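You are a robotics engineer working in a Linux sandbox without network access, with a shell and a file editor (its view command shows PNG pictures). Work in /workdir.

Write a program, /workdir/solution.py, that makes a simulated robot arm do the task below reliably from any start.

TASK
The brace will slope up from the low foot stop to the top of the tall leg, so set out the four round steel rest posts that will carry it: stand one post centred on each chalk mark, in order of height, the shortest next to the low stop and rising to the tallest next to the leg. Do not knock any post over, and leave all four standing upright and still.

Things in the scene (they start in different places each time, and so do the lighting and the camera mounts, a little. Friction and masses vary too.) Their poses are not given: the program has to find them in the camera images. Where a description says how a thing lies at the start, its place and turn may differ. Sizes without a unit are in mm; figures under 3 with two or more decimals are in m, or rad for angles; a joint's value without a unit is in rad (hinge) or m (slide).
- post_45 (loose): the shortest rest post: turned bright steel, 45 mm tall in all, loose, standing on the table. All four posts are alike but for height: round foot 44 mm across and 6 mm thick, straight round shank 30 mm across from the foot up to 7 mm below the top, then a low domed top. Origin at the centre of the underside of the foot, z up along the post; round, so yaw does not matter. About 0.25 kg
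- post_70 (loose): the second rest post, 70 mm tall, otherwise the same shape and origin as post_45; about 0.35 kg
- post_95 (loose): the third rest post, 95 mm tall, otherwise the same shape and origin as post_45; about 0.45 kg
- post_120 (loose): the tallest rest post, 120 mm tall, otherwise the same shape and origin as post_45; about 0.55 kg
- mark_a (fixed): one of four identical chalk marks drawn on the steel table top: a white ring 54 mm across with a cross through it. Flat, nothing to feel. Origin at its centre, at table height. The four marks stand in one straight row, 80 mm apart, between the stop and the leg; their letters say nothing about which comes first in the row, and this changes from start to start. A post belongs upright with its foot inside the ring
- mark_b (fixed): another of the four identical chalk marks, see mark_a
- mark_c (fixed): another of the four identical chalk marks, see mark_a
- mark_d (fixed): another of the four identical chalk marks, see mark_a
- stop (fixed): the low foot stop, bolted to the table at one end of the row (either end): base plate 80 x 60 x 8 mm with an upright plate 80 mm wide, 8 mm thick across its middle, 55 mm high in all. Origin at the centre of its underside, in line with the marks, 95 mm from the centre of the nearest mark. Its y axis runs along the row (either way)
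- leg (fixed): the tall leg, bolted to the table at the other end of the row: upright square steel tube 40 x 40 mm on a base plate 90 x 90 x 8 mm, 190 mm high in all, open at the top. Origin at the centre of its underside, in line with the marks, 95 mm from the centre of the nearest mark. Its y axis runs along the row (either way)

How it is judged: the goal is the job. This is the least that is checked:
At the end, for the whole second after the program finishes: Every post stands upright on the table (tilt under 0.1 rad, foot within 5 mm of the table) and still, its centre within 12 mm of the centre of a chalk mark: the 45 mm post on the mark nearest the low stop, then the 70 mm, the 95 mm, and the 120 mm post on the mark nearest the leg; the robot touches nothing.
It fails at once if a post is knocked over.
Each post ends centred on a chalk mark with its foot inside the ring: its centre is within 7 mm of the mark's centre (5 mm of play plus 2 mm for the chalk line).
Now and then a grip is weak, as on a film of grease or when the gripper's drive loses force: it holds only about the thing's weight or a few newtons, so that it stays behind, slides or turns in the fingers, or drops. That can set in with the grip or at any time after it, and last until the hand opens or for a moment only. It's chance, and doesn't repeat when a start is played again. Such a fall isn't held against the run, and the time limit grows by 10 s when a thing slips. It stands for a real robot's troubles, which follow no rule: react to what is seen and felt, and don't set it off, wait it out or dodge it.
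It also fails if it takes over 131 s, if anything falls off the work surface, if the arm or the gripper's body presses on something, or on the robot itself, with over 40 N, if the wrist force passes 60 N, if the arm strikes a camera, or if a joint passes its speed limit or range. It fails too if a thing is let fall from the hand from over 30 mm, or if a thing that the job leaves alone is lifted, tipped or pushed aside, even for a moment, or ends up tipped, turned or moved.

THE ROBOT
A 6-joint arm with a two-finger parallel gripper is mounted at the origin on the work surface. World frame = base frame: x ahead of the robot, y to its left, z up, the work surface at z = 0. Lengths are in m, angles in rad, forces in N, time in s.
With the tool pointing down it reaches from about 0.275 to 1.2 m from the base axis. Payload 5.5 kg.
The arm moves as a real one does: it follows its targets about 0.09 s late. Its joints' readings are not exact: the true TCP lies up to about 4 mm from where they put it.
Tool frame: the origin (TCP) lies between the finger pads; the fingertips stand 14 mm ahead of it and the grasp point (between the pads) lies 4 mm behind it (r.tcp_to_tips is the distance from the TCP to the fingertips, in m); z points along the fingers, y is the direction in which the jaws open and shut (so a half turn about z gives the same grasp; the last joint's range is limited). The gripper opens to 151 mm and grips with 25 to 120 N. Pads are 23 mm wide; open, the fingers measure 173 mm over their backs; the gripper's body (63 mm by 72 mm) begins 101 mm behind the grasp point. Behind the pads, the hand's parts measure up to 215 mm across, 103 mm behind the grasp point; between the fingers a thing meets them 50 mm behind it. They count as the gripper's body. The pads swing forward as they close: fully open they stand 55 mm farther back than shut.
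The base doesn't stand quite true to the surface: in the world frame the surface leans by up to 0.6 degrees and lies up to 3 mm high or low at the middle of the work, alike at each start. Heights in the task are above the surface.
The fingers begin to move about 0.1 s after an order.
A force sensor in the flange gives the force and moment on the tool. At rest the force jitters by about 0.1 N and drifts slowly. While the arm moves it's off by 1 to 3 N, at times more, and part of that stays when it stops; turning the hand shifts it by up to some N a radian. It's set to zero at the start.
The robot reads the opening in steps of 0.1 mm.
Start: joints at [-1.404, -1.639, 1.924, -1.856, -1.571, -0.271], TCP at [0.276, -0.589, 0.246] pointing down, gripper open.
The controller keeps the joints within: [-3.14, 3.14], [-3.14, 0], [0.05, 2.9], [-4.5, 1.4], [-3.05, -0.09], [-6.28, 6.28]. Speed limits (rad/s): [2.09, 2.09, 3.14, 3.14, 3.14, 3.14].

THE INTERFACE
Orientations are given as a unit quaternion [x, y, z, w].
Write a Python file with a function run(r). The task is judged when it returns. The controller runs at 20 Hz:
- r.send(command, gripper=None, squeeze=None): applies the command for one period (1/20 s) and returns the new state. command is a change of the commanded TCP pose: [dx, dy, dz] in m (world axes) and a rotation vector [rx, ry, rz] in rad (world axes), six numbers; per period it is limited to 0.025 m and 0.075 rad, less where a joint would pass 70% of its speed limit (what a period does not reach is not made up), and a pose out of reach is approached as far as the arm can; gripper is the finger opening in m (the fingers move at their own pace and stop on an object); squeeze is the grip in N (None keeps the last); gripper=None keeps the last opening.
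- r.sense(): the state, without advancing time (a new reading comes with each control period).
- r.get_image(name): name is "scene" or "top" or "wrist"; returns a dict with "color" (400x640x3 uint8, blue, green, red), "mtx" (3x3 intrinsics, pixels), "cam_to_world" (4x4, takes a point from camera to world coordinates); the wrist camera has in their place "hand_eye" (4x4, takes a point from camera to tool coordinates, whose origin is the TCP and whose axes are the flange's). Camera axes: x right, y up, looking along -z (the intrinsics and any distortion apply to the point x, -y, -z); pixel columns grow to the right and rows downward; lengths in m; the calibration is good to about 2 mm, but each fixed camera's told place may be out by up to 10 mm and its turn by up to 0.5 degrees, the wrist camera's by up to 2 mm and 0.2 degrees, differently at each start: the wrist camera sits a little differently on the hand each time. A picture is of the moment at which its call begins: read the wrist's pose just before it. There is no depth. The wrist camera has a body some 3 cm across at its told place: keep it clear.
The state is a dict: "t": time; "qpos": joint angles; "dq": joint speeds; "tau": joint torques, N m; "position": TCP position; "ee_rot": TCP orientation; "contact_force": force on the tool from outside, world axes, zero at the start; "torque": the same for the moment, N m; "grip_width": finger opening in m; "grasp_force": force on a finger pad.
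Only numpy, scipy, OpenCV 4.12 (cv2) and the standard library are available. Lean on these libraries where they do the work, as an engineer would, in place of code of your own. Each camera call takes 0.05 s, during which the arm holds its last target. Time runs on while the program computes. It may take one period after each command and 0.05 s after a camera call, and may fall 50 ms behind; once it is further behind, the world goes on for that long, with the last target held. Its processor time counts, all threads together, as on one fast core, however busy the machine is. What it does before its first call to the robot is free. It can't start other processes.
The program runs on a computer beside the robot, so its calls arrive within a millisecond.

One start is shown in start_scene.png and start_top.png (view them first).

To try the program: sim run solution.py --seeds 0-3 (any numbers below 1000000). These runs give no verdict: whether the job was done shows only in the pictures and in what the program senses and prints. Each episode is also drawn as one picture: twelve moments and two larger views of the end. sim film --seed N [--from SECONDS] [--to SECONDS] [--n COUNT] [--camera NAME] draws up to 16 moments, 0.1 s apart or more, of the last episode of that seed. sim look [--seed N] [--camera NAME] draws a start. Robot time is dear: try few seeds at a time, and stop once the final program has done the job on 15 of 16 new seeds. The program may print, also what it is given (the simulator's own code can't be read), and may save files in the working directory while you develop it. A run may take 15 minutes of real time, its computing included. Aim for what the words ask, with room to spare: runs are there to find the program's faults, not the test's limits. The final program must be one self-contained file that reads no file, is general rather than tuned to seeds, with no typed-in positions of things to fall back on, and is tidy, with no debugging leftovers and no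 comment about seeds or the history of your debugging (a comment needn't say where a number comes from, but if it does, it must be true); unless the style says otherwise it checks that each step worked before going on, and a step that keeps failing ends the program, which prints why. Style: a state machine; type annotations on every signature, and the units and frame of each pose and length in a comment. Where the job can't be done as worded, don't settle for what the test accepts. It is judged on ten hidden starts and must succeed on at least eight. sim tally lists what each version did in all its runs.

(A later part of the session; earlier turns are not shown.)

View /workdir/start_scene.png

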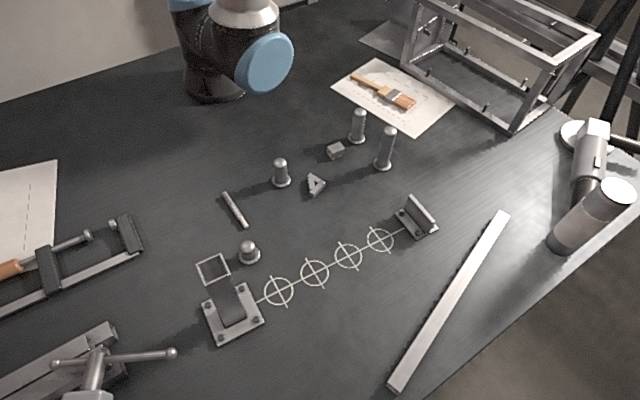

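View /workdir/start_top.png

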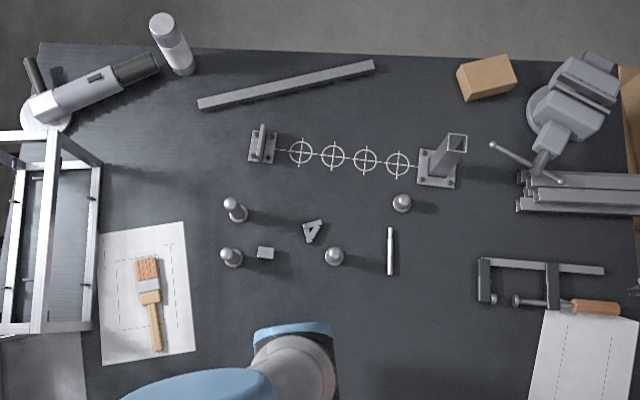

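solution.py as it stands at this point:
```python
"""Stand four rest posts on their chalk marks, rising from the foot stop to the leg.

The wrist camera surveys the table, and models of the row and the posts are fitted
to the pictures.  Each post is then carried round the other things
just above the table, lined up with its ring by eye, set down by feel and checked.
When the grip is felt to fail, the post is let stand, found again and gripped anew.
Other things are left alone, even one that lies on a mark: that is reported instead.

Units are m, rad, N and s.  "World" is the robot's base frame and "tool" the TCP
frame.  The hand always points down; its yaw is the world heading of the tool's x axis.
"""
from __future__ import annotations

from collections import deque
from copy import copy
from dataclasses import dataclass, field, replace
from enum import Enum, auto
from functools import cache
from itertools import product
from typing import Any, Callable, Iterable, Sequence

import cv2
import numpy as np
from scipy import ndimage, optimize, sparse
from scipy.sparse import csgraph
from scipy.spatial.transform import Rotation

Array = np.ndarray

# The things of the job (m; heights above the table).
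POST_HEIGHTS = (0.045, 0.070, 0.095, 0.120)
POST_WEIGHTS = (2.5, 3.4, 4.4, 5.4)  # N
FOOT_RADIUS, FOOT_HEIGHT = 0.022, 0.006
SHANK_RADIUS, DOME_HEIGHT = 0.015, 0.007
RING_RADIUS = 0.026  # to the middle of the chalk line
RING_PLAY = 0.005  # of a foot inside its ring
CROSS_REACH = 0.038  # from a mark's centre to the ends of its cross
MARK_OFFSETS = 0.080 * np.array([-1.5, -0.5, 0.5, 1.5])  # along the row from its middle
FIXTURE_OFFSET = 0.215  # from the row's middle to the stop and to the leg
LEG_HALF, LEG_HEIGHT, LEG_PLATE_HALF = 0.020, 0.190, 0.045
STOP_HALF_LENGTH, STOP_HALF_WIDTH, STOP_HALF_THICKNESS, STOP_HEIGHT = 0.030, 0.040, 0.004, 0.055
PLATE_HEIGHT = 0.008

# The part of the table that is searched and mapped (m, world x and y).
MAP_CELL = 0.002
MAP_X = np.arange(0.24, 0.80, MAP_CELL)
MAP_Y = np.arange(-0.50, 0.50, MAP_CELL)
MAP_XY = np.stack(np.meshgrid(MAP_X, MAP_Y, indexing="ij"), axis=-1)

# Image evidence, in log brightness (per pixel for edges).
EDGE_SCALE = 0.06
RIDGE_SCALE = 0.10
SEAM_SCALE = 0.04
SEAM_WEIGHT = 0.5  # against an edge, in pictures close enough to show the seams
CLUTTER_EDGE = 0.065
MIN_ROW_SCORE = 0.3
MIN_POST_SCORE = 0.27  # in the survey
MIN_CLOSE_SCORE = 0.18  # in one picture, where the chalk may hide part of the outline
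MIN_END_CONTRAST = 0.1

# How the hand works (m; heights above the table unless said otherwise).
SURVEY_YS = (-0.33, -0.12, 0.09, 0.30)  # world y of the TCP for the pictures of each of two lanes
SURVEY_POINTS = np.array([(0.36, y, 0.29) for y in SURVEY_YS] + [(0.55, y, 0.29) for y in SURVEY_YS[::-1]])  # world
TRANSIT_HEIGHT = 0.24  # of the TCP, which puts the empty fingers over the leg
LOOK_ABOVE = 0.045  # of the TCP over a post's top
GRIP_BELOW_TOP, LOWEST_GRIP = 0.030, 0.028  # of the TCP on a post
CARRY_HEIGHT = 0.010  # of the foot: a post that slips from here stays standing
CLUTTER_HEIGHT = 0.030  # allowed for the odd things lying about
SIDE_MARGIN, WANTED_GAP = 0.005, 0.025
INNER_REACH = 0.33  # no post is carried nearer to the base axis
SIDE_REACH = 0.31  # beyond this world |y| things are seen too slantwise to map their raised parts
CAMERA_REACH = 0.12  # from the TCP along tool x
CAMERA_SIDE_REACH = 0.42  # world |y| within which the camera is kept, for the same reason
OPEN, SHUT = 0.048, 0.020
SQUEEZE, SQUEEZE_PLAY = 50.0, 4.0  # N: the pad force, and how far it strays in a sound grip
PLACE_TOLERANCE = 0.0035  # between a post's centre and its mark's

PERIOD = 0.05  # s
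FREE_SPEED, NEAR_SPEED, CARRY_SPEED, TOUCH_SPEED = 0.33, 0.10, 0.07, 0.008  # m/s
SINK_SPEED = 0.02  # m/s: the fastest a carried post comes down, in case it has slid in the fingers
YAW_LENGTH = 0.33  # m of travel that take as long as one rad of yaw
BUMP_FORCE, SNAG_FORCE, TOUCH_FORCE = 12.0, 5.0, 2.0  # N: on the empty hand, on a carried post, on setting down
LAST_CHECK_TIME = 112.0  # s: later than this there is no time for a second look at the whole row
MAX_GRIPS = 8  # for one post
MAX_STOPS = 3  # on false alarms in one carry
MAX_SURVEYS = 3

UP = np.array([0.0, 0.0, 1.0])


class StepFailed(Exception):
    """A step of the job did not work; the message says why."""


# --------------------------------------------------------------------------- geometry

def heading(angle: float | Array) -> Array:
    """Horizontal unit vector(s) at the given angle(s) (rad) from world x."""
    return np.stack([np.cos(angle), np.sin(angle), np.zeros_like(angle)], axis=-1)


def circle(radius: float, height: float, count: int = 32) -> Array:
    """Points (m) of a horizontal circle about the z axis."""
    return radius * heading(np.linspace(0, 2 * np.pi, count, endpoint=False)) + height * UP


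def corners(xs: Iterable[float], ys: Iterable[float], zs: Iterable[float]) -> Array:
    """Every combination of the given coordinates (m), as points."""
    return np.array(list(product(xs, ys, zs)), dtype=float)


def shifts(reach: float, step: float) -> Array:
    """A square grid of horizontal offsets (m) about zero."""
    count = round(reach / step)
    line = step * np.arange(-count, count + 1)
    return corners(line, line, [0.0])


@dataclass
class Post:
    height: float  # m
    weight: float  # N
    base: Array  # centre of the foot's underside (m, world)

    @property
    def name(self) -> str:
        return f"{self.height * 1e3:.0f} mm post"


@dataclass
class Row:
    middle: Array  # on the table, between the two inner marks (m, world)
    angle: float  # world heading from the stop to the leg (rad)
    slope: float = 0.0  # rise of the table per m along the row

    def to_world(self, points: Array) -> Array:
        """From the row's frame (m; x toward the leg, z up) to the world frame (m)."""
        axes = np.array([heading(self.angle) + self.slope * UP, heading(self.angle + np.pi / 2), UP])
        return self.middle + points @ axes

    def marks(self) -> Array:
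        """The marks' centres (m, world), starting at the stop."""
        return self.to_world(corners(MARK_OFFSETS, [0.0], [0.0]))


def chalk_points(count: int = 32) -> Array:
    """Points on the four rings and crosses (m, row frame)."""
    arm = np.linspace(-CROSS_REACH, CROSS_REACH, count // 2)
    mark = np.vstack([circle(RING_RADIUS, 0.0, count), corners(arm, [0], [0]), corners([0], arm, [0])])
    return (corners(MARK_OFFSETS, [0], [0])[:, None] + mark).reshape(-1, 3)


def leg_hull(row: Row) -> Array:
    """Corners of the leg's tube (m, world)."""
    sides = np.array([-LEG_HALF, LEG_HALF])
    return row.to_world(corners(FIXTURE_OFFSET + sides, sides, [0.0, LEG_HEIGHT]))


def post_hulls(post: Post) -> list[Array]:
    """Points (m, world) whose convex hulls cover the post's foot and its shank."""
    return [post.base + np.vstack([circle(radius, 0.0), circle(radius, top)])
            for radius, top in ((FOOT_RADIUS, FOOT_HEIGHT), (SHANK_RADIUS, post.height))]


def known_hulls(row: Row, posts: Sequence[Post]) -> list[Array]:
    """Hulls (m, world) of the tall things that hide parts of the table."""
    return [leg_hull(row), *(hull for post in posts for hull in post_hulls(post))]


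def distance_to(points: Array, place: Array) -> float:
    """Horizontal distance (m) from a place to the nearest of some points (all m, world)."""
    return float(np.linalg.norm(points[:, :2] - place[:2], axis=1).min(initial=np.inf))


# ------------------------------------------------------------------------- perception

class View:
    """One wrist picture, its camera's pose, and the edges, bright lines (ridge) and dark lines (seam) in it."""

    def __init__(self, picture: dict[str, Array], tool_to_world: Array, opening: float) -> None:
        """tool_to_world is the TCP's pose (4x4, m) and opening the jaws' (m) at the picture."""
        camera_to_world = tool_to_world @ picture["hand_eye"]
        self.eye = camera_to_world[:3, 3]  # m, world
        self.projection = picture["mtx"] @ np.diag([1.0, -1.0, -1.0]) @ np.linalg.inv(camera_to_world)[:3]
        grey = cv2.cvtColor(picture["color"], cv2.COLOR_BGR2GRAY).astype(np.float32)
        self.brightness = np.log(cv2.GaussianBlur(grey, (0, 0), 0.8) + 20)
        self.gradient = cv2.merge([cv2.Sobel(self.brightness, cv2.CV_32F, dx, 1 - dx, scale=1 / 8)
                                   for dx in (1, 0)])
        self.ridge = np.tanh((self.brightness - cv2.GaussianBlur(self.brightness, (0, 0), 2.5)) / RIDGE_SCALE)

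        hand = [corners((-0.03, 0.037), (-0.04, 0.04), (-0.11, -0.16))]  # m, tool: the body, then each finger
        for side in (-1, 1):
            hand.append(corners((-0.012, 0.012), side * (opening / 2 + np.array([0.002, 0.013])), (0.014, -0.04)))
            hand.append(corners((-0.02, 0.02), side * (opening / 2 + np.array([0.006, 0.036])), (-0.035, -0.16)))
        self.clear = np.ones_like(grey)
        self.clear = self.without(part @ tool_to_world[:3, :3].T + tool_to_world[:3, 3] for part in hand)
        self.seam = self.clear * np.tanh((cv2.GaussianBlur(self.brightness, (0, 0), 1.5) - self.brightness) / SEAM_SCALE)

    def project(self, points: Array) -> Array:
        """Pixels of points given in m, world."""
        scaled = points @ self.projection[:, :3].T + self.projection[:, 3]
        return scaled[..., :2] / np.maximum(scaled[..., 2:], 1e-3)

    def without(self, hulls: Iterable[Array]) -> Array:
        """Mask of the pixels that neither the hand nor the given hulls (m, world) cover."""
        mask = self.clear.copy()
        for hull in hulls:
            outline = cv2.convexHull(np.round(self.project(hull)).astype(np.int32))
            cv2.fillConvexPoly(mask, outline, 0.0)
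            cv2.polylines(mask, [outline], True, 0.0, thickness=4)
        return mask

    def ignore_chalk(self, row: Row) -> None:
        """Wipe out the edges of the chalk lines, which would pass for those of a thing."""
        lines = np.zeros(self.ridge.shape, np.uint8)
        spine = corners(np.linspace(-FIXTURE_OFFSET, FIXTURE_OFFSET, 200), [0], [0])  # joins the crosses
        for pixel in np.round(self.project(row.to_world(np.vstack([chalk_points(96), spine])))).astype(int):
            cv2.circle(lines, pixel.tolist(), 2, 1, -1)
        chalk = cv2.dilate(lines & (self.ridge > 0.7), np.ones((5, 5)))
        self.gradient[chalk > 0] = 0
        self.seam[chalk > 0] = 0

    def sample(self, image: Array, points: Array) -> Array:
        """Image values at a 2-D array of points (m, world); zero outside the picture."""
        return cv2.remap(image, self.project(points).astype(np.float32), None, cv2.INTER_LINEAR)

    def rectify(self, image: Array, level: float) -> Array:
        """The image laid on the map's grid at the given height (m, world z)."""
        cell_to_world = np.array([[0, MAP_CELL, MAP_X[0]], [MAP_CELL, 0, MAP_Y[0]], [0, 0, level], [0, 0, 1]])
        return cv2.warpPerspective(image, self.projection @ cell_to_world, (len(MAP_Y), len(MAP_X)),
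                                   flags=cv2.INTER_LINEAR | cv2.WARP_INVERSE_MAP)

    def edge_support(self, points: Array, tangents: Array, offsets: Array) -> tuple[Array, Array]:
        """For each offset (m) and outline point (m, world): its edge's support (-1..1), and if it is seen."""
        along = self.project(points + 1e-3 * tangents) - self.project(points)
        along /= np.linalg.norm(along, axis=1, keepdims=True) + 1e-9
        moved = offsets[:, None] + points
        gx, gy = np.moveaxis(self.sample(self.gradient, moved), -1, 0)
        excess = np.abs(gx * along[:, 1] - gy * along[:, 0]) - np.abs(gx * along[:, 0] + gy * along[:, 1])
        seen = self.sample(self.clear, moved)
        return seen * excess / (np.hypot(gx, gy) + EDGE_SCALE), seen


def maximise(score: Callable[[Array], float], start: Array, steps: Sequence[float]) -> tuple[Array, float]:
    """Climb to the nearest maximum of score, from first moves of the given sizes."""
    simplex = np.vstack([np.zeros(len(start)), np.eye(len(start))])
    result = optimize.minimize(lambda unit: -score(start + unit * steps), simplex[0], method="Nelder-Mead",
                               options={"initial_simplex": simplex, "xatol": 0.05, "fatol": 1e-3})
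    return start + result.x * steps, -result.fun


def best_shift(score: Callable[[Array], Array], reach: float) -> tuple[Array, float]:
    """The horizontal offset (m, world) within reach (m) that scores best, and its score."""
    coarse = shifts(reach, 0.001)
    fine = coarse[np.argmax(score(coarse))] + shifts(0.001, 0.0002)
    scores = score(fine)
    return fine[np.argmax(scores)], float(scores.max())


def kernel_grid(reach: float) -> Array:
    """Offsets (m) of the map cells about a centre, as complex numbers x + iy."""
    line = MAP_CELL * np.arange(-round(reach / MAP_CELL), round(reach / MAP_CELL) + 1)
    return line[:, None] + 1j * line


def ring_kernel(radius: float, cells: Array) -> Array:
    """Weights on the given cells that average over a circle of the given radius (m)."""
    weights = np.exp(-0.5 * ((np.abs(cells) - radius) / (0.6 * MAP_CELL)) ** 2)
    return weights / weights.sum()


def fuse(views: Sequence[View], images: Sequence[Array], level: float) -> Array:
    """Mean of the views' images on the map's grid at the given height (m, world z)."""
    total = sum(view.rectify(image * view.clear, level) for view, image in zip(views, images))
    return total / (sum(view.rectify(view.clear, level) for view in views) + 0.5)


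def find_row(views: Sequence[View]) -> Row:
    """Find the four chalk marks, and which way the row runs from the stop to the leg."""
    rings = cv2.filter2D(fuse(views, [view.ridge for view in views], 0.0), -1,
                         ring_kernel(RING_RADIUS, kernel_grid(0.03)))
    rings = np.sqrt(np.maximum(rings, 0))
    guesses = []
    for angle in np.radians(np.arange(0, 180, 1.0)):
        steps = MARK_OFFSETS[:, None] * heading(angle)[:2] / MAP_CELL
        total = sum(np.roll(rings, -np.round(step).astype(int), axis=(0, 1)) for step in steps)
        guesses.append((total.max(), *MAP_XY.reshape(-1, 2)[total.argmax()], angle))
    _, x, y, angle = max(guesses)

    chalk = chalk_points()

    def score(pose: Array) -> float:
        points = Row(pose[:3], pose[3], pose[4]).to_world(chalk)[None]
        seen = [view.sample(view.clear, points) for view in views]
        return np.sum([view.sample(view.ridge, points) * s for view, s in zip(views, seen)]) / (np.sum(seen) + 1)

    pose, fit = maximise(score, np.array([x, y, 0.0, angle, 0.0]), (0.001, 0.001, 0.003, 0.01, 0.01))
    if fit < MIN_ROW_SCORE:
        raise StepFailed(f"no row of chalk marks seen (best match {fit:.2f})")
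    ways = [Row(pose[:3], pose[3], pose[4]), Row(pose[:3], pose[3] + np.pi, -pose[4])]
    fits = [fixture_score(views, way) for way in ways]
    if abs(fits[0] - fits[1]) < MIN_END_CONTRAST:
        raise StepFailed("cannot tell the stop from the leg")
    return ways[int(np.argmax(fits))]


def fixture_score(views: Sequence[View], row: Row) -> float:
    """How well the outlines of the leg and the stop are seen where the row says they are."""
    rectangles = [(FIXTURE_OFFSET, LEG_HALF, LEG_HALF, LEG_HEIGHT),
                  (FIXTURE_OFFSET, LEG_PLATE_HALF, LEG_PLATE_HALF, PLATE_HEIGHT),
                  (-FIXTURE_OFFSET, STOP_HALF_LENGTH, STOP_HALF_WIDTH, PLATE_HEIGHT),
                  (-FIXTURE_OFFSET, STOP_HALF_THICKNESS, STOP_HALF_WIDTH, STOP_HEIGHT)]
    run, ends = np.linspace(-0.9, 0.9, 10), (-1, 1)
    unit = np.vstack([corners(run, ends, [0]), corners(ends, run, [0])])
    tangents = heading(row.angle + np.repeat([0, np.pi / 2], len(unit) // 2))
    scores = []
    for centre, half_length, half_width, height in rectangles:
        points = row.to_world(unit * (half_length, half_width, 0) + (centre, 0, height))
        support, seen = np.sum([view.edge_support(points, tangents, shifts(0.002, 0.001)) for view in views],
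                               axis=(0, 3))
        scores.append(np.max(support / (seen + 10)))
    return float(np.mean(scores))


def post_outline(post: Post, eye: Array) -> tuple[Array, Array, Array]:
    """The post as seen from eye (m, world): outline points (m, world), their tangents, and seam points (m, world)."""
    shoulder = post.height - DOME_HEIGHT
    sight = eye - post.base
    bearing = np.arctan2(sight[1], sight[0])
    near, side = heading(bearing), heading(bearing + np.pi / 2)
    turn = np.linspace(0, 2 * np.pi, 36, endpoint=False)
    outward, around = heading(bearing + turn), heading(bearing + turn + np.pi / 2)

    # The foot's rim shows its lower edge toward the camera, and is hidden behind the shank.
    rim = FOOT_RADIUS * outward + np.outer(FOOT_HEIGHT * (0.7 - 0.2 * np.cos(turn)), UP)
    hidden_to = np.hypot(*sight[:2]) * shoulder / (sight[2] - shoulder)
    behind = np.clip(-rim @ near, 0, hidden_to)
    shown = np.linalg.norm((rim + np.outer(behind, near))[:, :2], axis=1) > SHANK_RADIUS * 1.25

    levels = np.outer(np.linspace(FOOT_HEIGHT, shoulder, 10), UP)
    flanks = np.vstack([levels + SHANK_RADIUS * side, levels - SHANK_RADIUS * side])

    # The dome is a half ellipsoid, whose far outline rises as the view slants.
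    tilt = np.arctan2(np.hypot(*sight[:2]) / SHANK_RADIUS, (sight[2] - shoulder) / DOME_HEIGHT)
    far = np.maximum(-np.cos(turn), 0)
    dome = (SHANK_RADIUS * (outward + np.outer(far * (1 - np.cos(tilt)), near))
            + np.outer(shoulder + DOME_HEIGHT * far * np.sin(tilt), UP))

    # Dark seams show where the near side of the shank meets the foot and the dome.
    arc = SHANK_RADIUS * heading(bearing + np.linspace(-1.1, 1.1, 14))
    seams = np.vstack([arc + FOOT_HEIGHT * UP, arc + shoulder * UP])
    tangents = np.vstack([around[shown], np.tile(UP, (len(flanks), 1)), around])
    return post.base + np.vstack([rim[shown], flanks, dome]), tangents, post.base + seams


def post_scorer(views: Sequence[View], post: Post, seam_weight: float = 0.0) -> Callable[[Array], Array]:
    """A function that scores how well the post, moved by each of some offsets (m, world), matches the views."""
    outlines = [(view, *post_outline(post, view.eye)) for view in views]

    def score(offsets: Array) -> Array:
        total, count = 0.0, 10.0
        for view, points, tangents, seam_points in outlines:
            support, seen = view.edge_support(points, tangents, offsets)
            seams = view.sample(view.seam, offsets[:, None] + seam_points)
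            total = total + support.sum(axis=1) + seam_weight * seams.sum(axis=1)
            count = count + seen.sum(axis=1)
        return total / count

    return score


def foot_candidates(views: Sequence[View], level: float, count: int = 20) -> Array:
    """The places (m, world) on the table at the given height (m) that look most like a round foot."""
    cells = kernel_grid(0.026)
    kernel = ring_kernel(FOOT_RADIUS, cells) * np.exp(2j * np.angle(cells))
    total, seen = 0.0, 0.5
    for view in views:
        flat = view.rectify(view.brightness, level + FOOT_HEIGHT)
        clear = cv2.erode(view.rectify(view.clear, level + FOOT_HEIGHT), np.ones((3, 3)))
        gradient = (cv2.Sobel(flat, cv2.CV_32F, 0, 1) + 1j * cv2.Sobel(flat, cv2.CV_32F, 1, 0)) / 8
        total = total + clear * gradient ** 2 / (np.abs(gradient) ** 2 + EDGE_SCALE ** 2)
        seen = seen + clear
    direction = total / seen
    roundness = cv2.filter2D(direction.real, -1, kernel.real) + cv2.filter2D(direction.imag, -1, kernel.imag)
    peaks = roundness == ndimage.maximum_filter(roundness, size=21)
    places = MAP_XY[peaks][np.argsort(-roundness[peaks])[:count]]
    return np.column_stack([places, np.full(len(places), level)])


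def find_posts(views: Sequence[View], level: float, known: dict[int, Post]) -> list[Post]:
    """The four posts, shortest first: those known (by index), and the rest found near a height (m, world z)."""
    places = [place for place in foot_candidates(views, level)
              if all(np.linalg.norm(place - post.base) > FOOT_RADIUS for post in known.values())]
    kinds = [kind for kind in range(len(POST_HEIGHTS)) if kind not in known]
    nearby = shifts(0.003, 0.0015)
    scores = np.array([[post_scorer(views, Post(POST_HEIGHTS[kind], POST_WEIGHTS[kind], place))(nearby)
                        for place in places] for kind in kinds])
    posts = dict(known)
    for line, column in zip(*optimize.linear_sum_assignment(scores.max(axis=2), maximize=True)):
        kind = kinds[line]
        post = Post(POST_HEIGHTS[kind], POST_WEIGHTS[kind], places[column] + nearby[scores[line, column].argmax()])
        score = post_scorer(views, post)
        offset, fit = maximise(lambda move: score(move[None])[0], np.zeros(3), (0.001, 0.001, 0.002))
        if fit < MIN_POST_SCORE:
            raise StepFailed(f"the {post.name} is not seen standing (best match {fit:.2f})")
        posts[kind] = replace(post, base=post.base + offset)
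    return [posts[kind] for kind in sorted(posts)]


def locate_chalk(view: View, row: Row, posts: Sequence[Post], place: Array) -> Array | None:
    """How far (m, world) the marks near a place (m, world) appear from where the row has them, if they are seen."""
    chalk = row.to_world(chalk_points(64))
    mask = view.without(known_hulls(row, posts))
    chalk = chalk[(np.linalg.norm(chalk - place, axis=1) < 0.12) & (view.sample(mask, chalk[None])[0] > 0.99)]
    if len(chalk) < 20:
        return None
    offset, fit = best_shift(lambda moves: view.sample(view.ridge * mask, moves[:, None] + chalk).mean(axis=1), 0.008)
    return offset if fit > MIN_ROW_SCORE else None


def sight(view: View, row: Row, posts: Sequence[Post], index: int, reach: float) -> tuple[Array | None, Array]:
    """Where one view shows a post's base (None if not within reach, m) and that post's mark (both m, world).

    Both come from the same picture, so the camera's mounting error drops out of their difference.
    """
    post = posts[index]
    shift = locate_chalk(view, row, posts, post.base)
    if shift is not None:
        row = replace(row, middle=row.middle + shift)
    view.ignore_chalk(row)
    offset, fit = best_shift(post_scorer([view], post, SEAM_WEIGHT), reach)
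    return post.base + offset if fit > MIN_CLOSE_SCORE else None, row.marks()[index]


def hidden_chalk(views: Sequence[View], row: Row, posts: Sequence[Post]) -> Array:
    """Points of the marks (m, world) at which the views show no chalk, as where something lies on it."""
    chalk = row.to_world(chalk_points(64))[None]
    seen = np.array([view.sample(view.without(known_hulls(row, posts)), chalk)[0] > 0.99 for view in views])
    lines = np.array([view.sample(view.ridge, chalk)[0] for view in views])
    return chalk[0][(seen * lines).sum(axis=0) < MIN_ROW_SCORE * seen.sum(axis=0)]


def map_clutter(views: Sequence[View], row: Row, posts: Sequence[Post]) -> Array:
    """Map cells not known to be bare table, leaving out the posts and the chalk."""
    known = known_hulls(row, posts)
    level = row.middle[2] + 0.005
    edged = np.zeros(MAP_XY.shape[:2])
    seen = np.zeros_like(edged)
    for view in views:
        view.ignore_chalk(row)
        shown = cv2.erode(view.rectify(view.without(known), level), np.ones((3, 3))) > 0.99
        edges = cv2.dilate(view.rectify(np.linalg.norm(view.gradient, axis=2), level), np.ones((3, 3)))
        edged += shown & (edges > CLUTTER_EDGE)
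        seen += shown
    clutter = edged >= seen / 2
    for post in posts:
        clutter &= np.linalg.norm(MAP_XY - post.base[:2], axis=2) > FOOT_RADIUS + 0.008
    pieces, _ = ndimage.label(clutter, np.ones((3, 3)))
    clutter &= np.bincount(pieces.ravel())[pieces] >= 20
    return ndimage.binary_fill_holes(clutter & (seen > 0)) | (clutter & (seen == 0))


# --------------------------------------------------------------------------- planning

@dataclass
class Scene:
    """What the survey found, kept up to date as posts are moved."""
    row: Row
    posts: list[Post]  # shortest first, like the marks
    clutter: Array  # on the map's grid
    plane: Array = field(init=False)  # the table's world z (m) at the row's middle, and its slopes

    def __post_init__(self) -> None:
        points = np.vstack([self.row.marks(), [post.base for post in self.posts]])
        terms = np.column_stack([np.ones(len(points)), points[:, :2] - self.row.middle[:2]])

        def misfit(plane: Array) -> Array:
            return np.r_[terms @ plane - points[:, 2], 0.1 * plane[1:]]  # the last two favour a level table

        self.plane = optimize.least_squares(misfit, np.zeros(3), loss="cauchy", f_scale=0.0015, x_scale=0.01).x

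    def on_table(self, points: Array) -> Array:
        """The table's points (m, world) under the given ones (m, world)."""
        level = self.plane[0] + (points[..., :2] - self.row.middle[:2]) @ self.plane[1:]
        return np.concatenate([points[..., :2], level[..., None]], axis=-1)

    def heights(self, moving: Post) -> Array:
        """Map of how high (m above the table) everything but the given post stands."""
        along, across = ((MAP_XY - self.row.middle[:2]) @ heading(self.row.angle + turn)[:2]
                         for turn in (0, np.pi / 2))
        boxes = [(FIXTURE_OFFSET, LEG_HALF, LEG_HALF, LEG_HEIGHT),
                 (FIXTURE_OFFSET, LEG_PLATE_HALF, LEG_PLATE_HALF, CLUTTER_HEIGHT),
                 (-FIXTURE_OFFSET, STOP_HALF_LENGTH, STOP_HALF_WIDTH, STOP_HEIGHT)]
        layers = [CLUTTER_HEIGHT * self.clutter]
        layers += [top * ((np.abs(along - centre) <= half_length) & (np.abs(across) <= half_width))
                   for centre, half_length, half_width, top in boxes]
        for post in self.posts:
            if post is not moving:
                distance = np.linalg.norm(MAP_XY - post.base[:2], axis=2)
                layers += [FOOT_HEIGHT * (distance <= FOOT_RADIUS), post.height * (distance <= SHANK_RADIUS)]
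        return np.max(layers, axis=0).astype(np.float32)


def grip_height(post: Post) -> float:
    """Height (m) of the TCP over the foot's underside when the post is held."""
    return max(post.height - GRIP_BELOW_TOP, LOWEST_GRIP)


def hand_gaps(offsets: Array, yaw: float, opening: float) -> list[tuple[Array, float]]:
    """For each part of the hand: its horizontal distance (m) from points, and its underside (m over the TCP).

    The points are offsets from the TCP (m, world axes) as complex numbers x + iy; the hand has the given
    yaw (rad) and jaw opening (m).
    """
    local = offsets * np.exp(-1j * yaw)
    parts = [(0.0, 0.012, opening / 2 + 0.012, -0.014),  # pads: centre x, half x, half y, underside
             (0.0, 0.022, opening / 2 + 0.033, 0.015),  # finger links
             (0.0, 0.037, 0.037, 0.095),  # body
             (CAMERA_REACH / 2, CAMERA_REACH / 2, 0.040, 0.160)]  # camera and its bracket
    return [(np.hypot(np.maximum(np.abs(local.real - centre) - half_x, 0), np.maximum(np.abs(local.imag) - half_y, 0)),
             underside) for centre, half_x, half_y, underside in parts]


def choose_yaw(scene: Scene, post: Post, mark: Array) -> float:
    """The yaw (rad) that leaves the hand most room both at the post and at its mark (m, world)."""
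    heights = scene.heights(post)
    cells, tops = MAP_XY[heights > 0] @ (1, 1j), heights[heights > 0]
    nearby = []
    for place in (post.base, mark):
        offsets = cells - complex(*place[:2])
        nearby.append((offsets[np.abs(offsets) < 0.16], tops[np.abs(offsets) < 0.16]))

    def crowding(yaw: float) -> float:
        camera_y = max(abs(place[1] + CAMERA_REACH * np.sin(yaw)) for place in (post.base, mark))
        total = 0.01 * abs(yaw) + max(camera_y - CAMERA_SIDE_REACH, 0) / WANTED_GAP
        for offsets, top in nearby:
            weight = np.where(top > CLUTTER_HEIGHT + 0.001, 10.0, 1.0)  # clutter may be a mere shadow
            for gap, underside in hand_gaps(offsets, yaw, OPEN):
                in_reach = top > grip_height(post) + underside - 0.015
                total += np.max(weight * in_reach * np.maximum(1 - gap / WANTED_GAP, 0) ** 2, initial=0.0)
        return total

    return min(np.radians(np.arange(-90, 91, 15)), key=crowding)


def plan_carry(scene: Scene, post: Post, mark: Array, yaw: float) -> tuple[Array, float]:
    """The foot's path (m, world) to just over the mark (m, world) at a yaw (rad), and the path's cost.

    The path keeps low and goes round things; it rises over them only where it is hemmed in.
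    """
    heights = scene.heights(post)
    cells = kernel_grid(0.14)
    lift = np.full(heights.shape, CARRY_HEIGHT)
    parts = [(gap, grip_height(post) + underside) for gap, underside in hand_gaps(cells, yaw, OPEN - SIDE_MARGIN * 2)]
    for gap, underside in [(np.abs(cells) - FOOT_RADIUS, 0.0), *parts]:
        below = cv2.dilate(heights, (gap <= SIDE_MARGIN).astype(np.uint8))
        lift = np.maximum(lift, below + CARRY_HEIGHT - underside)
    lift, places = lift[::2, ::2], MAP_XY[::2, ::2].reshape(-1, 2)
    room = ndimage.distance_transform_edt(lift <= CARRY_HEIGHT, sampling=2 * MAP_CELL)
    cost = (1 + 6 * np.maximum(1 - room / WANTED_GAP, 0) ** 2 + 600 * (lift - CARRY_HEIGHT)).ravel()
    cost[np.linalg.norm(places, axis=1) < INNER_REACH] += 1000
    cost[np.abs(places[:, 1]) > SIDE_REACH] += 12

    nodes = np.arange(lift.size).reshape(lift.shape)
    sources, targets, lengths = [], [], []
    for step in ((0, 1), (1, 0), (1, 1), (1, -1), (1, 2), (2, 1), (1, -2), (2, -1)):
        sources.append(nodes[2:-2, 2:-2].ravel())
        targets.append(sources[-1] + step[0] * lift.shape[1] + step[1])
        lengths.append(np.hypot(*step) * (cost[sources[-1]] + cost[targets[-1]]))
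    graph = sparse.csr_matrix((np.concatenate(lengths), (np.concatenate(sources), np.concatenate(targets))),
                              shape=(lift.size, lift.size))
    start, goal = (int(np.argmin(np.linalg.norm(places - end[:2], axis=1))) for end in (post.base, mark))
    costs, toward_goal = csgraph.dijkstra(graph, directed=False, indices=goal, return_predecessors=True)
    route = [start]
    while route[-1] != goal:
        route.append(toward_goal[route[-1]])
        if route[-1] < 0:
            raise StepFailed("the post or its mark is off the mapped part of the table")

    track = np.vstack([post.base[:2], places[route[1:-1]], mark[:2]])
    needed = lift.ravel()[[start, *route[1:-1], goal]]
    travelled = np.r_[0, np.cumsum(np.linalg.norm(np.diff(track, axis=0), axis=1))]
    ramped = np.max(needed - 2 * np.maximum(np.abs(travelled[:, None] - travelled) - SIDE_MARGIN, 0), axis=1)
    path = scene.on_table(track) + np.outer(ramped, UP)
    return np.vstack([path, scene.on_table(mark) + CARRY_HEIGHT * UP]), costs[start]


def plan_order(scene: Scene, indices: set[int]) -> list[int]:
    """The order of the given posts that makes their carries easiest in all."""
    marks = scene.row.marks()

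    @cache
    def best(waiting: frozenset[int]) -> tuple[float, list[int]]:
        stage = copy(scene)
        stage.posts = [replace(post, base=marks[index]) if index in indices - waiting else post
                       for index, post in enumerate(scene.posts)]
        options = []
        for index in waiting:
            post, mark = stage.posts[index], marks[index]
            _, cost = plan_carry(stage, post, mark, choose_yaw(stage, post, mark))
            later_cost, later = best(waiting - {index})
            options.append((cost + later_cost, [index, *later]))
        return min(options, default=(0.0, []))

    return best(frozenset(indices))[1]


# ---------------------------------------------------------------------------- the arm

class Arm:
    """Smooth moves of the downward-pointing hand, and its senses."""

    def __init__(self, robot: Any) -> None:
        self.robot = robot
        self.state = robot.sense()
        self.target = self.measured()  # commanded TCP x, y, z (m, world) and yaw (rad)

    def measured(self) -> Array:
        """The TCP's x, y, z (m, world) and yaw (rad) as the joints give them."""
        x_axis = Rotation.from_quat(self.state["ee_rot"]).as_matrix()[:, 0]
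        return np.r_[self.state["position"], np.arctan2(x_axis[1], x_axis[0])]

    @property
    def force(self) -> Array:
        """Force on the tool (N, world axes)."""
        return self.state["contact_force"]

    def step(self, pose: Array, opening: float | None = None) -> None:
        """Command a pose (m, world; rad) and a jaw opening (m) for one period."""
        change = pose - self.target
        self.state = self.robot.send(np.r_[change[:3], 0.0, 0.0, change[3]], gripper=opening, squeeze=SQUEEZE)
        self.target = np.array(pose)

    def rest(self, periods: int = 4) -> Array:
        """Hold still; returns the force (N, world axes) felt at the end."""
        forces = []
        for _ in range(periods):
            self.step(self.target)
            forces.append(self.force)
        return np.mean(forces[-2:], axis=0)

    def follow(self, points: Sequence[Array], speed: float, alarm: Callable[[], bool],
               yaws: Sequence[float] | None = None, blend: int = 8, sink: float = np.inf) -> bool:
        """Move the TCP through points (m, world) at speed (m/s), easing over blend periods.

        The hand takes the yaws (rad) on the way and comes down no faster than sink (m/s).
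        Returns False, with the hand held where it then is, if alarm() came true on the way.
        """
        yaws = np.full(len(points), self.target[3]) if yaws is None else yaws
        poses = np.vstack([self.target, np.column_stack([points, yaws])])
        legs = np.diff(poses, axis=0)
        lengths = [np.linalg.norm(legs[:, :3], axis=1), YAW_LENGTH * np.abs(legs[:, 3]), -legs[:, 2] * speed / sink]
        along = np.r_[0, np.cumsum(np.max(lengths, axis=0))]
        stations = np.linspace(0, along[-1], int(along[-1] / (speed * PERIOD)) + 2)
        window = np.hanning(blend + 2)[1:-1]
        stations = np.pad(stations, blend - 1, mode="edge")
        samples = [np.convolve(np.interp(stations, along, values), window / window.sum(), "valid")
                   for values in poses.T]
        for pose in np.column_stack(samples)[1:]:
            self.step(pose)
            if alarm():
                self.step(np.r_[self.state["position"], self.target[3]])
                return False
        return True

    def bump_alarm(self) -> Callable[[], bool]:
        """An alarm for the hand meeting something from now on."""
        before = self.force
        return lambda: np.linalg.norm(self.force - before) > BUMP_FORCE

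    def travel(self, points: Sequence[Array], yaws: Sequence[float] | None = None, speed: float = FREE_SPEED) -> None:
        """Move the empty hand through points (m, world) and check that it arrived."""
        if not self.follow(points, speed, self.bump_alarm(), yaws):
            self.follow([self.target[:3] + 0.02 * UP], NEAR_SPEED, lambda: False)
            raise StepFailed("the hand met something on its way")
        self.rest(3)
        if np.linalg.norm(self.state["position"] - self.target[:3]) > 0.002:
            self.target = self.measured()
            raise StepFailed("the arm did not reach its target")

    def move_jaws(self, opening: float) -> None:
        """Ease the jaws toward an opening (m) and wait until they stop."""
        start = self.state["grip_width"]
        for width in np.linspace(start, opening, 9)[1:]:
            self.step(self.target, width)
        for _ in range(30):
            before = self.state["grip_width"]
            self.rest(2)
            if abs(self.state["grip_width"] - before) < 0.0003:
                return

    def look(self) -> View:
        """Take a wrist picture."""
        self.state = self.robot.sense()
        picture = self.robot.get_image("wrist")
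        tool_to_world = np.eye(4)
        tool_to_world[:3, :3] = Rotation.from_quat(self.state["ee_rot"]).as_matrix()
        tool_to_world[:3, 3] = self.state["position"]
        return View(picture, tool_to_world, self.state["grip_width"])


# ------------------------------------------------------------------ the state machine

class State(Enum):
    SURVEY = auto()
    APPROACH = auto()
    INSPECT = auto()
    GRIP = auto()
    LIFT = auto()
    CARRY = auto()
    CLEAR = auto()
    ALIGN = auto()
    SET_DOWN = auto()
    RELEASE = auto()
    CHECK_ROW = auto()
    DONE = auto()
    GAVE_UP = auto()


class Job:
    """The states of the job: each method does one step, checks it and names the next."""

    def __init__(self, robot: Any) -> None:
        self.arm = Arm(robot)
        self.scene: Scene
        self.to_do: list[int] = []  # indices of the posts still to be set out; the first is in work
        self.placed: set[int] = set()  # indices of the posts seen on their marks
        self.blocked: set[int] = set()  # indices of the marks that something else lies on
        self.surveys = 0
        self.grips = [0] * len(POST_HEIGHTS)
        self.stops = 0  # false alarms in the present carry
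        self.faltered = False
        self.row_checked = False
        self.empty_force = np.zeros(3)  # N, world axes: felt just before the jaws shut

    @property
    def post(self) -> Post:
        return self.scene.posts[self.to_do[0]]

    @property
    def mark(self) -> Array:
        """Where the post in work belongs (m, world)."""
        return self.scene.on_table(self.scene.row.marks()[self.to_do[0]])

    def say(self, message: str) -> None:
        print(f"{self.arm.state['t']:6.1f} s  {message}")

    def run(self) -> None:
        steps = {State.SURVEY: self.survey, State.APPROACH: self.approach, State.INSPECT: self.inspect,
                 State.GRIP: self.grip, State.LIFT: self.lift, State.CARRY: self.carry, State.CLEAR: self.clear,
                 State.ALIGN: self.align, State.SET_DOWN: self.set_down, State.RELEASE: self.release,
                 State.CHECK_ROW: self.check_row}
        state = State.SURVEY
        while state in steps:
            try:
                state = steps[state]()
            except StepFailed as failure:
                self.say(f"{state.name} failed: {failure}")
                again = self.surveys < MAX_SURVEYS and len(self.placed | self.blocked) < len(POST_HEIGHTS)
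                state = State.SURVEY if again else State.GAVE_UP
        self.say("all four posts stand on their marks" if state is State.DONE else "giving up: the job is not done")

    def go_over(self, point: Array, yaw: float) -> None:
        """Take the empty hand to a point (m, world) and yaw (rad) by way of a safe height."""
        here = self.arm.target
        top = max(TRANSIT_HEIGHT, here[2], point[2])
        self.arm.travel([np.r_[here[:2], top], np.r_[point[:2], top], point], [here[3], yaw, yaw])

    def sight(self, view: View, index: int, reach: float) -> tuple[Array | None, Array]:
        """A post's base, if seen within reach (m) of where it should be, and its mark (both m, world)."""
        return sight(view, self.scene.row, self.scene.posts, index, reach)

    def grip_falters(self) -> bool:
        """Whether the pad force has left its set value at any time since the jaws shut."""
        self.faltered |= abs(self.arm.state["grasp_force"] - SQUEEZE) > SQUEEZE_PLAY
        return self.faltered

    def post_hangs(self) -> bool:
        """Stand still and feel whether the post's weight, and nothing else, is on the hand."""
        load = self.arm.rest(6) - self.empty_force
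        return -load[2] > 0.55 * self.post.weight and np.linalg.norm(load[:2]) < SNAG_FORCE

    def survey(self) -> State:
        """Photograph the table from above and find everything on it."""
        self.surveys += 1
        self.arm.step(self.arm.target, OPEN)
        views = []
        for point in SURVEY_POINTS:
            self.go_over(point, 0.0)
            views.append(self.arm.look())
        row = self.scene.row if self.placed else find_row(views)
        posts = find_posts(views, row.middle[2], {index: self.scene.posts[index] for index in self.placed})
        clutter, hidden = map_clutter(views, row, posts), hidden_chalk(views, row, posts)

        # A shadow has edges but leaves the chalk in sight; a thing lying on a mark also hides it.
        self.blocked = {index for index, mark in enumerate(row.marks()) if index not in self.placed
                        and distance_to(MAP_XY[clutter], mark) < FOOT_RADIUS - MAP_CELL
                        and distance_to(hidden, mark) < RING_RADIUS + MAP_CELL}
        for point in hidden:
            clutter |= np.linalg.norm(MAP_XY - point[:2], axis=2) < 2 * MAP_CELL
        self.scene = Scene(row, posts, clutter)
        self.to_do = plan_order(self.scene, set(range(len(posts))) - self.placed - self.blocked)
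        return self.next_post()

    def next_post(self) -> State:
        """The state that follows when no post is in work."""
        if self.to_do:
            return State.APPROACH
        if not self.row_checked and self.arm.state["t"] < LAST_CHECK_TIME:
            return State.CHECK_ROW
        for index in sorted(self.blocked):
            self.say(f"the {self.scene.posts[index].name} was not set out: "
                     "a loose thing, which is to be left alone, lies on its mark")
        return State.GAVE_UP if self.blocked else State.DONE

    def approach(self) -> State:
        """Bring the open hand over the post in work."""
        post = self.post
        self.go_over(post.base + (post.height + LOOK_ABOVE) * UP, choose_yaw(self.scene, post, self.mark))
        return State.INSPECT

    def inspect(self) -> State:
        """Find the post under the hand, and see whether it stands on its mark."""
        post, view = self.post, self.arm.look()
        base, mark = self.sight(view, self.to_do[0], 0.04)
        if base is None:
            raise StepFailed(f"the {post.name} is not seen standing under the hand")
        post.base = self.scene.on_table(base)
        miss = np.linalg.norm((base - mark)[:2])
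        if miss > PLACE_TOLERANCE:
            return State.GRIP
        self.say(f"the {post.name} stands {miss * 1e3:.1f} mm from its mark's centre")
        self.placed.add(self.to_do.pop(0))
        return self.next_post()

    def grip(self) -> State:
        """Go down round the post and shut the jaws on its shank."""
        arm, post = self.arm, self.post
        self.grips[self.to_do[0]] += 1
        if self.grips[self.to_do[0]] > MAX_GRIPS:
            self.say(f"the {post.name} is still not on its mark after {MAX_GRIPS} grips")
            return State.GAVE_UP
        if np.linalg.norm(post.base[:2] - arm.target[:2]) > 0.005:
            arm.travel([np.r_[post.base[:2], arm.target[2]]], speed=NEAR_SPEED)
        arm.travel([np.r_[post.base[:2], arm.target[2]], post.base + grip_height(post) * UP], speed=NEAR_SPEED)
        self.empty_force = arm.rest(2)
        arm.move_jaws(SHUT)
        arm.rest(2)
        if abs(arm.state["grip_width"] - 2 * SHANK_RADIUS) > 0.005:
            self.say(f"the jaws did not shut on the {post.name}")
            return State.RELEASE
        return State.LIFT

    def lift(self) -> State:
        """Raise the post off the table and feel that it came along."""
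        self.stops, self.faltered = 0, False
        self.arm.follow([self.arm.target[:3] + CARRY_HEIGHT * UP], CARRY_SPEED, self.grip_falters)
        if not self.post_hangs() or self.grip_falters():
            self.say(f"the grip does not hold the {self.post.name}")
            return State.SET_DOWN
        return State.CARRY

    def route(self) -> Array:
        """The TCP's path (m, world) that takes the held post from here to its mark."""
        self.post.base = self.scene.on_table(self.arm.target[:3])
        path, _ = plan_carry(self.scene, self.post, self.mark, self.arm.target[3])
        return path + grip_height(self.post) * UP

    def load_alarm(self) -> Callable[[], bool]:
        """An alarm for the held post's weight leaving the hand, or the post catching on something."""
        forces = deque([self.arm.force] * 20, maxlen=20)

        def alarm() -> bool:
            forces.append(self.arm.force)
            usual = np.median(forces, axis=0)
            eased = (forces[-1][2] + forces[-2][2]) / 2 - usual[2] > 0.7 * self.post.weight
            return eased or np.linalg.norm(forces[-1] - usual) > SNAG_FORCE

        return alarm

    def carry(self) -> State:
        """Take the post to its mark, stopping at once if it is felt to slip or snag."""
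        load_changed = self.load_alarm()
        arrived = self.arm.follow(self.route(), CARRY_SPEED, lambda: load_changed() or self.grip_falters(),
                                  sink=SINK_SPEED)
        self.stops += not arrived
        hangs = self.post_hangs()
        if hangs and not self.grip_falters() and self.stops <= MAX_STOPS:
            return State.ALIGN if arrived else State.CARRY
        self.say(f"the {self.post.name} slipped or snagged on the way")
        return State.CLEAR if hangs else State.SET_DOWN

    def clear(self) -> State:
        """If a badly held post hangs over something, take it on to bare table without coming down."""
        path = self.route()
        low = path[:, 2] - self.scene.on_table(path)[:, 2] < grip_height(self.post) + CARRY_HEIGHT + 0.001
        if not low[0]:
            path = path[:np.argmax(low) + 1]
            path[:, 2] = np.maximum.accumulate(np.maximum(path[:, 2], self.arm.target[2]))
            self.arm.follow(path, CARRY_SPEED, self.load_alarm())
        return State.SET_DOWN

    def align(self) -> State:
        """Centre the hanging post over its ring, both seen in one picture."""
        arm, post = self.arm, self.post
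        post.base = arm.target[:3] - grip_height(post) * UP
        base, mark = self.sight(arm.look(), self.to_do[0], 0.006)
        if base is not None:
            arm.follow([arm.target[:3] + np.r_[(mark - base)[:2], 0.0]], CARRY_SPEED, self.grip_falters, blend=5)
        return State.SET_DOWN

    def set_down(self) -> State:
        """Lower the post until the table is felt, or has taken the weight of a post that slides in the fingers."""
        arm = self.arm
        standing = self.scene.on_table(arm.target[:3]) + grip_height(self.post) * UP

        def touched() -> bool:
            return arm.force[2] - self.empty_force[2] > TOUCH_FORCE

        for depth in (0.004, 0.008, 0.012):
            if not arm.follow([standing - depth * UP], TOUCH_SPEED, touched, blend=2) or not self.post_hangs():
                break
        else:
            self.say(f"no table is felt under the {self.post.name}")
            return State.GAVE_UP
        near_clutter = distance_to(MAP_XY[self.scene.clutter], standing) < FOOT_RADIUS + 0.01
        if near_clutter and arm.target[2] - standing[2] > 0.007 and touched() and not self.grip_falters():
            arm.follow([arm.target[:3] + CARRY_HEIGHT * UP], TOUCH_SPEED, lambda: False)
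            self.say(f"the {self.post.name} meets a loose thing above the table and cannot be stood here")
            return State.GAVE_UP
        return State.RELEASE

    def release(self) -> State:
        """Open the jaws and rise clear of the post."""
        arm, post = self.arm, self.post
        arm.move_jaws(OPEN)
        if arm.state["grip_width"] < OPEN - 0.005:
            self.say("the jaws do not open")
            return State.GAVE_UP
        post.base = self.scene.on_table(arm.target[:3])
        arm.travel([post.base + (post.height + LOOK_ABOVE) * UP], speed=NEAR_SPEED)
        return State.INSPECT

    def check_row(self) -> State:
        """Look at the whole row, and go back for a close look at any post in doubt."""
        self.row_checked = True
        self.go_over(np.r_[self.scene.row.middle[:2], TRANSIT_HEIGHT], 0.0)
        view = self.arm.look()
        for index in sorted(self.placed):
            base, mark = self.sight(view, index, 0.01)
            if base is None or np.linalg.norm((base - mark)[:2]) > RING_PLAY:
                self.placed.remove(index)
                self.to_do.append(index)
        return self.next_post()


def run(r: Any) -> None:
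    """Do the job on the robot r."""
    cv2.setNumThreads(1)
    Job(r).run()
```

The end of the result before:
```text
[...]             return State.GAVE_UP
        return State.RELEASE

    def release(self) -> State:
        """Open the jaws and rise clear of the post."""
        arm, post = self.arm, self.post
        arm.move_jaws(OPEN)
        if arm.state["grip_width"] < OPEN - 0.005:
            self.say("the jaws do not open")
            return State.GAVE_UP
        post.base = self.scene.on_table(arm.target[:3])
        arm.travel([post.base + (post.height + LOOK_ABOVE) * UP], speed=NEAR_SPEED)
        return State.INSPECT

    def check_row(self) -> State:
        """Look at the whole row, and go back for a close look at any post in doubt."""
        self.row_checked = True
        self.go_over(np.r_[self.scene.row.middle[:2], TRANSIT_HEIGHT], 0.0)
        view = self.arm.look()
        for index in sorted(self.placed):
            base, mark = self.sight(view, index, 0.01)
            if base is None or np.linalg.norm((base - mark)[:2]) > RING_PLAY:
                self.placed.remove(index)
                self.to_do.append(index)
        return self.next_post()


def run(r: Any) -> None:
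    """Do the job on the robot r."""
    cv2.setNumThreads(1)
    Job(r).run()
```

```bash
cd /workdir; python3 - <<'E'
s=open('solution.py').read()
def rep(a,b):
    global s
    assert a in s,a
    s=s.replace(a,b)
rep('''        self.seam = self.clear * np.tanh((cv2.GaussianBlur(self.brightness, (0, 0), 1.5) - self.brightness) / SEAM_SCALE)
''','''        darkness = cv2.GaussianBlur(self.brightness, (0, 0), 1.5) - self.brightness
        self.seam = self.clear * np.tanh(darkness / SEAM_SCALE)
''')
a=s.index("def post_outline");b=s.index("def post_scorer")
s=s[:a]+s[a:b].replace("sight","ray")+s[b:]
rep("of the foot: a post that slips from here stays standing","of the foot: low, so that a post that slips lands upright")
rep('''to the pictures.  Each post is then carried round the other things
just above the table, lined up with its ring by eye, set down by feel and checked.
''','''to the pictures.  Each post is then carried just above the table, round the other
things, lined up with its ring by eye, set down by feel and checked.
''')
rep('''        if not low[0]:
''','''        raised = self.arm.target[2] - self.post.base[2] > grip_height(self.post) + CARRY_HEIGHT + 0.002
        under_way = np.linalg.norm((self.post.base - self.picked_at)[:2]) > SIDE_MARGIN
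        if raised and under_way and not low[0]:
''')
rep("self.stops, self.faltered = 0, False","self.stops, self.faltered, self.picked_at = 0, False, self.post.base")
rep("        self.faltered = False\n","        self.faltered = False  # whether the present grip has been felt to weaken\n        self.picked_at = np.zeros(3)  # m, world: where the held post stood\n")
open('solution.py','w').write(s)
E
sed -n 300,420p solution.py; for s in 12 122 145; do sim run solution.py --seeds $s; done; sim film --seed 12 --n 2 --camera scene
```

```text
        raise StepFailed(f"no row of chalk marks seen (best match {fit:.2f})")
    ways = [Row(pose[:3], pose[3], pose[4]), Row(pose[:3], pose[3] + np.pi, -pose[4])]
    fits = [fixture_score(views, way) for way in ways]
    if abs(fits[0] - fits[1]) < MIN_END_CONTRAST:
        raise StepFailed("cannot tell the stop from the leg")
    return ways[int(np.argmax(fits))]


def fixture_score(views: Sequence[View], row: Row) -> float:
    """How well the outlines of the leg and the stop are seen where the row says they are."""
    rectangles = [(FIXTURE_OFFSET, LEG_HALF, LEG_HALF, LEG_HEIGHT),
                  (FIXTURE_OFFSET, LEG_PLATE_HALF, LEG_PLATE_HALF, PLATE_HEIGHT),
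                  (-FIXTURE_OFFSET, STOP_HALF_LENGTH, STOP_HALF_WIDTH, PLATE_HEIGHT),
                  (-FIXTURE_OFFSET, STOP_HALF_THICKNESS, STOP_HALF_WIDTH, STOP_HEIGHT)]
    run, ends = np.linspace(-0.9, 0.9, 10), (-1, 1)
    unit = np.vstack([corners(run, ends, [0]), corners(ends, run, [0])])
    tangents = heading(row.angle + np.repeat([0, np.pi / 2], len(unit) // 2))
    scores = []
    for centre, half_length, half_width, height in rectangles:
        points = row.to_world(unit * (half_length, half_width, 0) + (centre, 0, height))
        support, seen = np.sum([view.edge_support(points, tangents, shifts(0.002, 0.001)) for view in views],
                               axis=(0, 3))
        scores.append(np.max(support / (seen + 10)))
    return float(np.mean(scores))


def post_outline(post: Post, eye: Array) -> tuple[Array, Array, Array]:
    """The post as seen from eye (m, world): outline points (m, world), their tangents, and seam points (m, world)."""
    shoulder = post.height - DOME_HEIGHT
    ray = eye - post.base
    bearing = np.arctan2(ray[1], ray[0])
    near, side = heading(bearing), heading(bearing + np.pi / 2)
    turn = np.linspace(0, 2 * np.pi, 36, endpoint=False)
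    outward, around = heading(bearing + turn), heading(bearing + turn + np.pi / 2)

    # The foot's rim shows its lower edge toward the camera, and is hidden behind the shank.
    rim = FOOT_RADIUS * outward + np.outer(FOOT_HEIGHT * (0.7 - 0.2 * np.cos(turn)), UP)
    hidden_to = np.hypot(*ray[:2]) * shoulder / (ray[2] - shoulder)
    behind = np.clip(-rim @ near, 0, hidden_to)
    shown = np.linalg.norm((rim + np.outer(behind, near))[:, :2], axis=1) > SHANK_RADIUS * 1.25

    levels = np.outer(np.linspace(FOOT_HEIGHT, shoulder, 10), UP)
    flanks = np.vstack([levels + SHANK_RADIUS * side, levels - SHANK_RADIUS * side])

    # The dome is a half ellipsoid, whose far outline rises as the view slants.
    tilt = np.arctan2(np.hypot(*ray[:2]) / SHANK_RADIUS, (ray[2] - shoulder) / DOME_HEIGHT)
    far = np.maximum(-np.cos(turn), 0)
    dome = (SHANK_RADIUS * (outward + np.outer(far * (1 - np.cos(tilt)), near))
            + np.outer(shoulder + DOME_HEIGHT * far * np.sin(tilt), UP))

    # Dark seams show where the near side of the shank meets the foot and the dome.
    arc = SHANK_RADIUS * heading(bearing + np.linspace(-1.1, 1.1, 14))
    seams = np.vstack([arc + FOOT_HEIGHT * UP, arc + shoulder * UP])
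    tangents = np.vstack([around[shown], np.tile(UP, (len(flanks), 1)), around])
    return post.base + np.vstack([rim[shown], flanks, dome]), tangents, post.base + seams


def post_scorer(views: Sequence[View], post: Post, seam_weight: float = 0.0) -> Callable[[Array], Array]:
    """A function that scores how well the post, moved by each of some offsets (m, world), matches the views."""
    outlines = [(view, *post_outline(post, view.eye)) for view in views]

    def score(offsets: Array) -> Array:
        total, count = 0.0, 10.0
        for view, points, tangents, seam_points in outlines:
            support, seen = view.edge_support(points, tangents, offsets)
            seams = view.sample(view.seam, offsets[:, None] + seam_points)
            total = total + support.sum(axis=1) + seam_weight * seams.sum(axis=1)
            count = count + seen.sum(axis=1)
        return total / count

    return score


def foot_candidates(views: Sequence[View], level: float, count: int = 20) -> Array:
    """The places (m, world) on the table at the given height (m) that look most like a round foot."""
    cells = kernel_grid(0.026)
    kernel = ring_kernel(FOOT_RADIUS, cells) * np.exp(2j * np.angle(cells))
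    total, seen = 0.0, 0.5
    for view in views:
        flat = view.rectify(view.brightness, level + FOOT_HEIGHT)
        clear = cv2.erode(view.rectify(view.clear, level + FOOT_HEIGHT), np.ones((3, 3)))
        gradient = (cv2.Sobel(flat, cv2.CV_32F, 0, 1) + 1j * cv2.Sobel(flat, cv2.CV_32F, 1, 0)) / 8
        total = total + clear * gradient ** 2 / (np.abs(gradient) ** 2 + EDGE_SCALE ** 2)
        seen = seen + clear
    direction = total / seen
    roundness = cv2.filter2D(direction.real, -1, kernel.real) + cv2.filter2D(direction.imag, -1, kernel.imag)
    peaks = roundness == ndimage.maximum_filter(roundness, size=21)
    places = MAP_XY[peaks][np.argsort(-roundness[peaks])[:count]]
    return np.column_stack([places, np.full(len(places), level)])


def find_posts(views: Sequence[View], level: float, known: dict[int, Post]) -> list[Post]:
    """The four posts, shortest first: those known (by index), and the rest found near a height (m, world z)."""
    places = [place for place in foot_candidates(views, level)
              if all(np.linalg.norm(place - post.base) > FOOT_RADIUS for post in known.values())]
    kinds = [kind for kind in range(len(POST_HEIGHTS)) if kind not in known]
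    nearby = shifts(0.003, 0.0015)
    scores = np.array([[post_scorer(views, Post(POST_HEIGHTS[kind], POST_WEIGHTS[kind], place))(nearby)
                        for place in places] for kind in kinds])
    posts = dict(known)
    for line, column in zip(*optimize.linear_sum_assignment(scores.max(axis=2), maximize=True)):
        kind = kinds[line]
        post = Post(POST_HEIGHTS[kind], POST_WEIGHTS[kind], places[column] + nearby[scores[line, column].argmax()])
        score = post_scorer(views, post)
        offset, fit = maximise(lambda move: score(move[None])[0], np.zeros(3), (0.001, 0.001, 0.002))
        if fit < MIN_POST_SCORE:
            raise StepFailed(f"the {post.name} is not seen standing (best match {fit:.2f})")
        posts[kind] = replace(post, base=post.base + offset)
    return [posts[kind] for kind in sorted(posts)]


def locate_chalk(view: View, row: Row, posts: Sequence[Post], place: Array) -> Array | None:
    """How far (m, world) the marks near a place (m, world) appear from where the row has them, if they are seen."""
    chalk = row.to_world(chalk_points(64))
    mask = view.without(known_hulls(row, posts))
    chalk = chalk[(np.linalg.norm(chalk - place, axis=1) < 0.12) & (view.sample(mask, chalk[None])[0] > 0.99)]
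    if len(chalk) < 20:
        return None
    offset, fit = best_shift(lambda moves: view.sample(view.ridge * mask, moves[:, None] + chalk).mean(axis=1), 0.008)
    return offset if fit > MIN_ROW_SCORE else None

seed 12: ran (54.04 s, 1.94 s of it while the program computed)
  peaks (forces smoothed over 0.04 s; joint_speed as a share of its limit): {'wrist_N': 8.72, 'joint_speed': 0.44}
  printed:
      22.8 s  the 70 mm post stands 0.4 mm from its mark's centre
      34.9 s  the 95 mm post stands 0.6 mm from its mark's centre
      50.8 s  the 120 mm post stands 1.4 mm from its mark's centre
      52.7 s  the 45 mm post was not set out: a loose thing, which is to be left alone, lies on its mark
      52.7 s  giving up: the job is not done
seed 12 drawn, picture: /workdir/pics/film_29_12.png
1 run
seed 122: ran (82.43 s, 4.33 s of it while the program computed)
  peaks (forces smoothed over 0.04 s; joint_speed as a share of its limit): {'wrist_N': 10.84, 'joint_speed': 0.44}
  printed:
      31.5 s  the 95 mm post stands 1.9 mm from its mark's centre
      43.3 s  the 70 mm post stands 0.4 mm from its mark's centre
      57.2 s  the 45 mm post stands 0.8 mm from its mark's centre
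      76.9 s  the 120 mm post stands 0.5 mm from its mark's centre
      81.1 s  the 45 mm post stands 1.1 mm from its mark's centre
      81.1 s  all four posts stand on their marks
seed 122 drawn, picture: /workdir/pics/film_30_122.png
1 run
seed 145: ran (98.8 s, 4.7 s of it while the program computed)
  peaks (forces smoothed over 0.04 s; joint_speed as a share of its limit): {'wrist_N': 10.28, 'joint_speed': 0.45}
  printed:
      29.5 s  the 45 mm post stands 3.0 mm from its mark's centre
      52.8 s  the 70 mm post stands 0.9 mm from its mark's centre
      75.0 s  the 95 mm post stands 1.8 mm from its mark's centre
      95.6 s  the 120 mm post stands 0.7 mm from its mark's centre
      97.5 s  all four posts stand on their marks
seed 145 drawn, picture: /workdir/pics/film_31_145.png
1 run
picture: /workdir/pics/part_0_12.png
```

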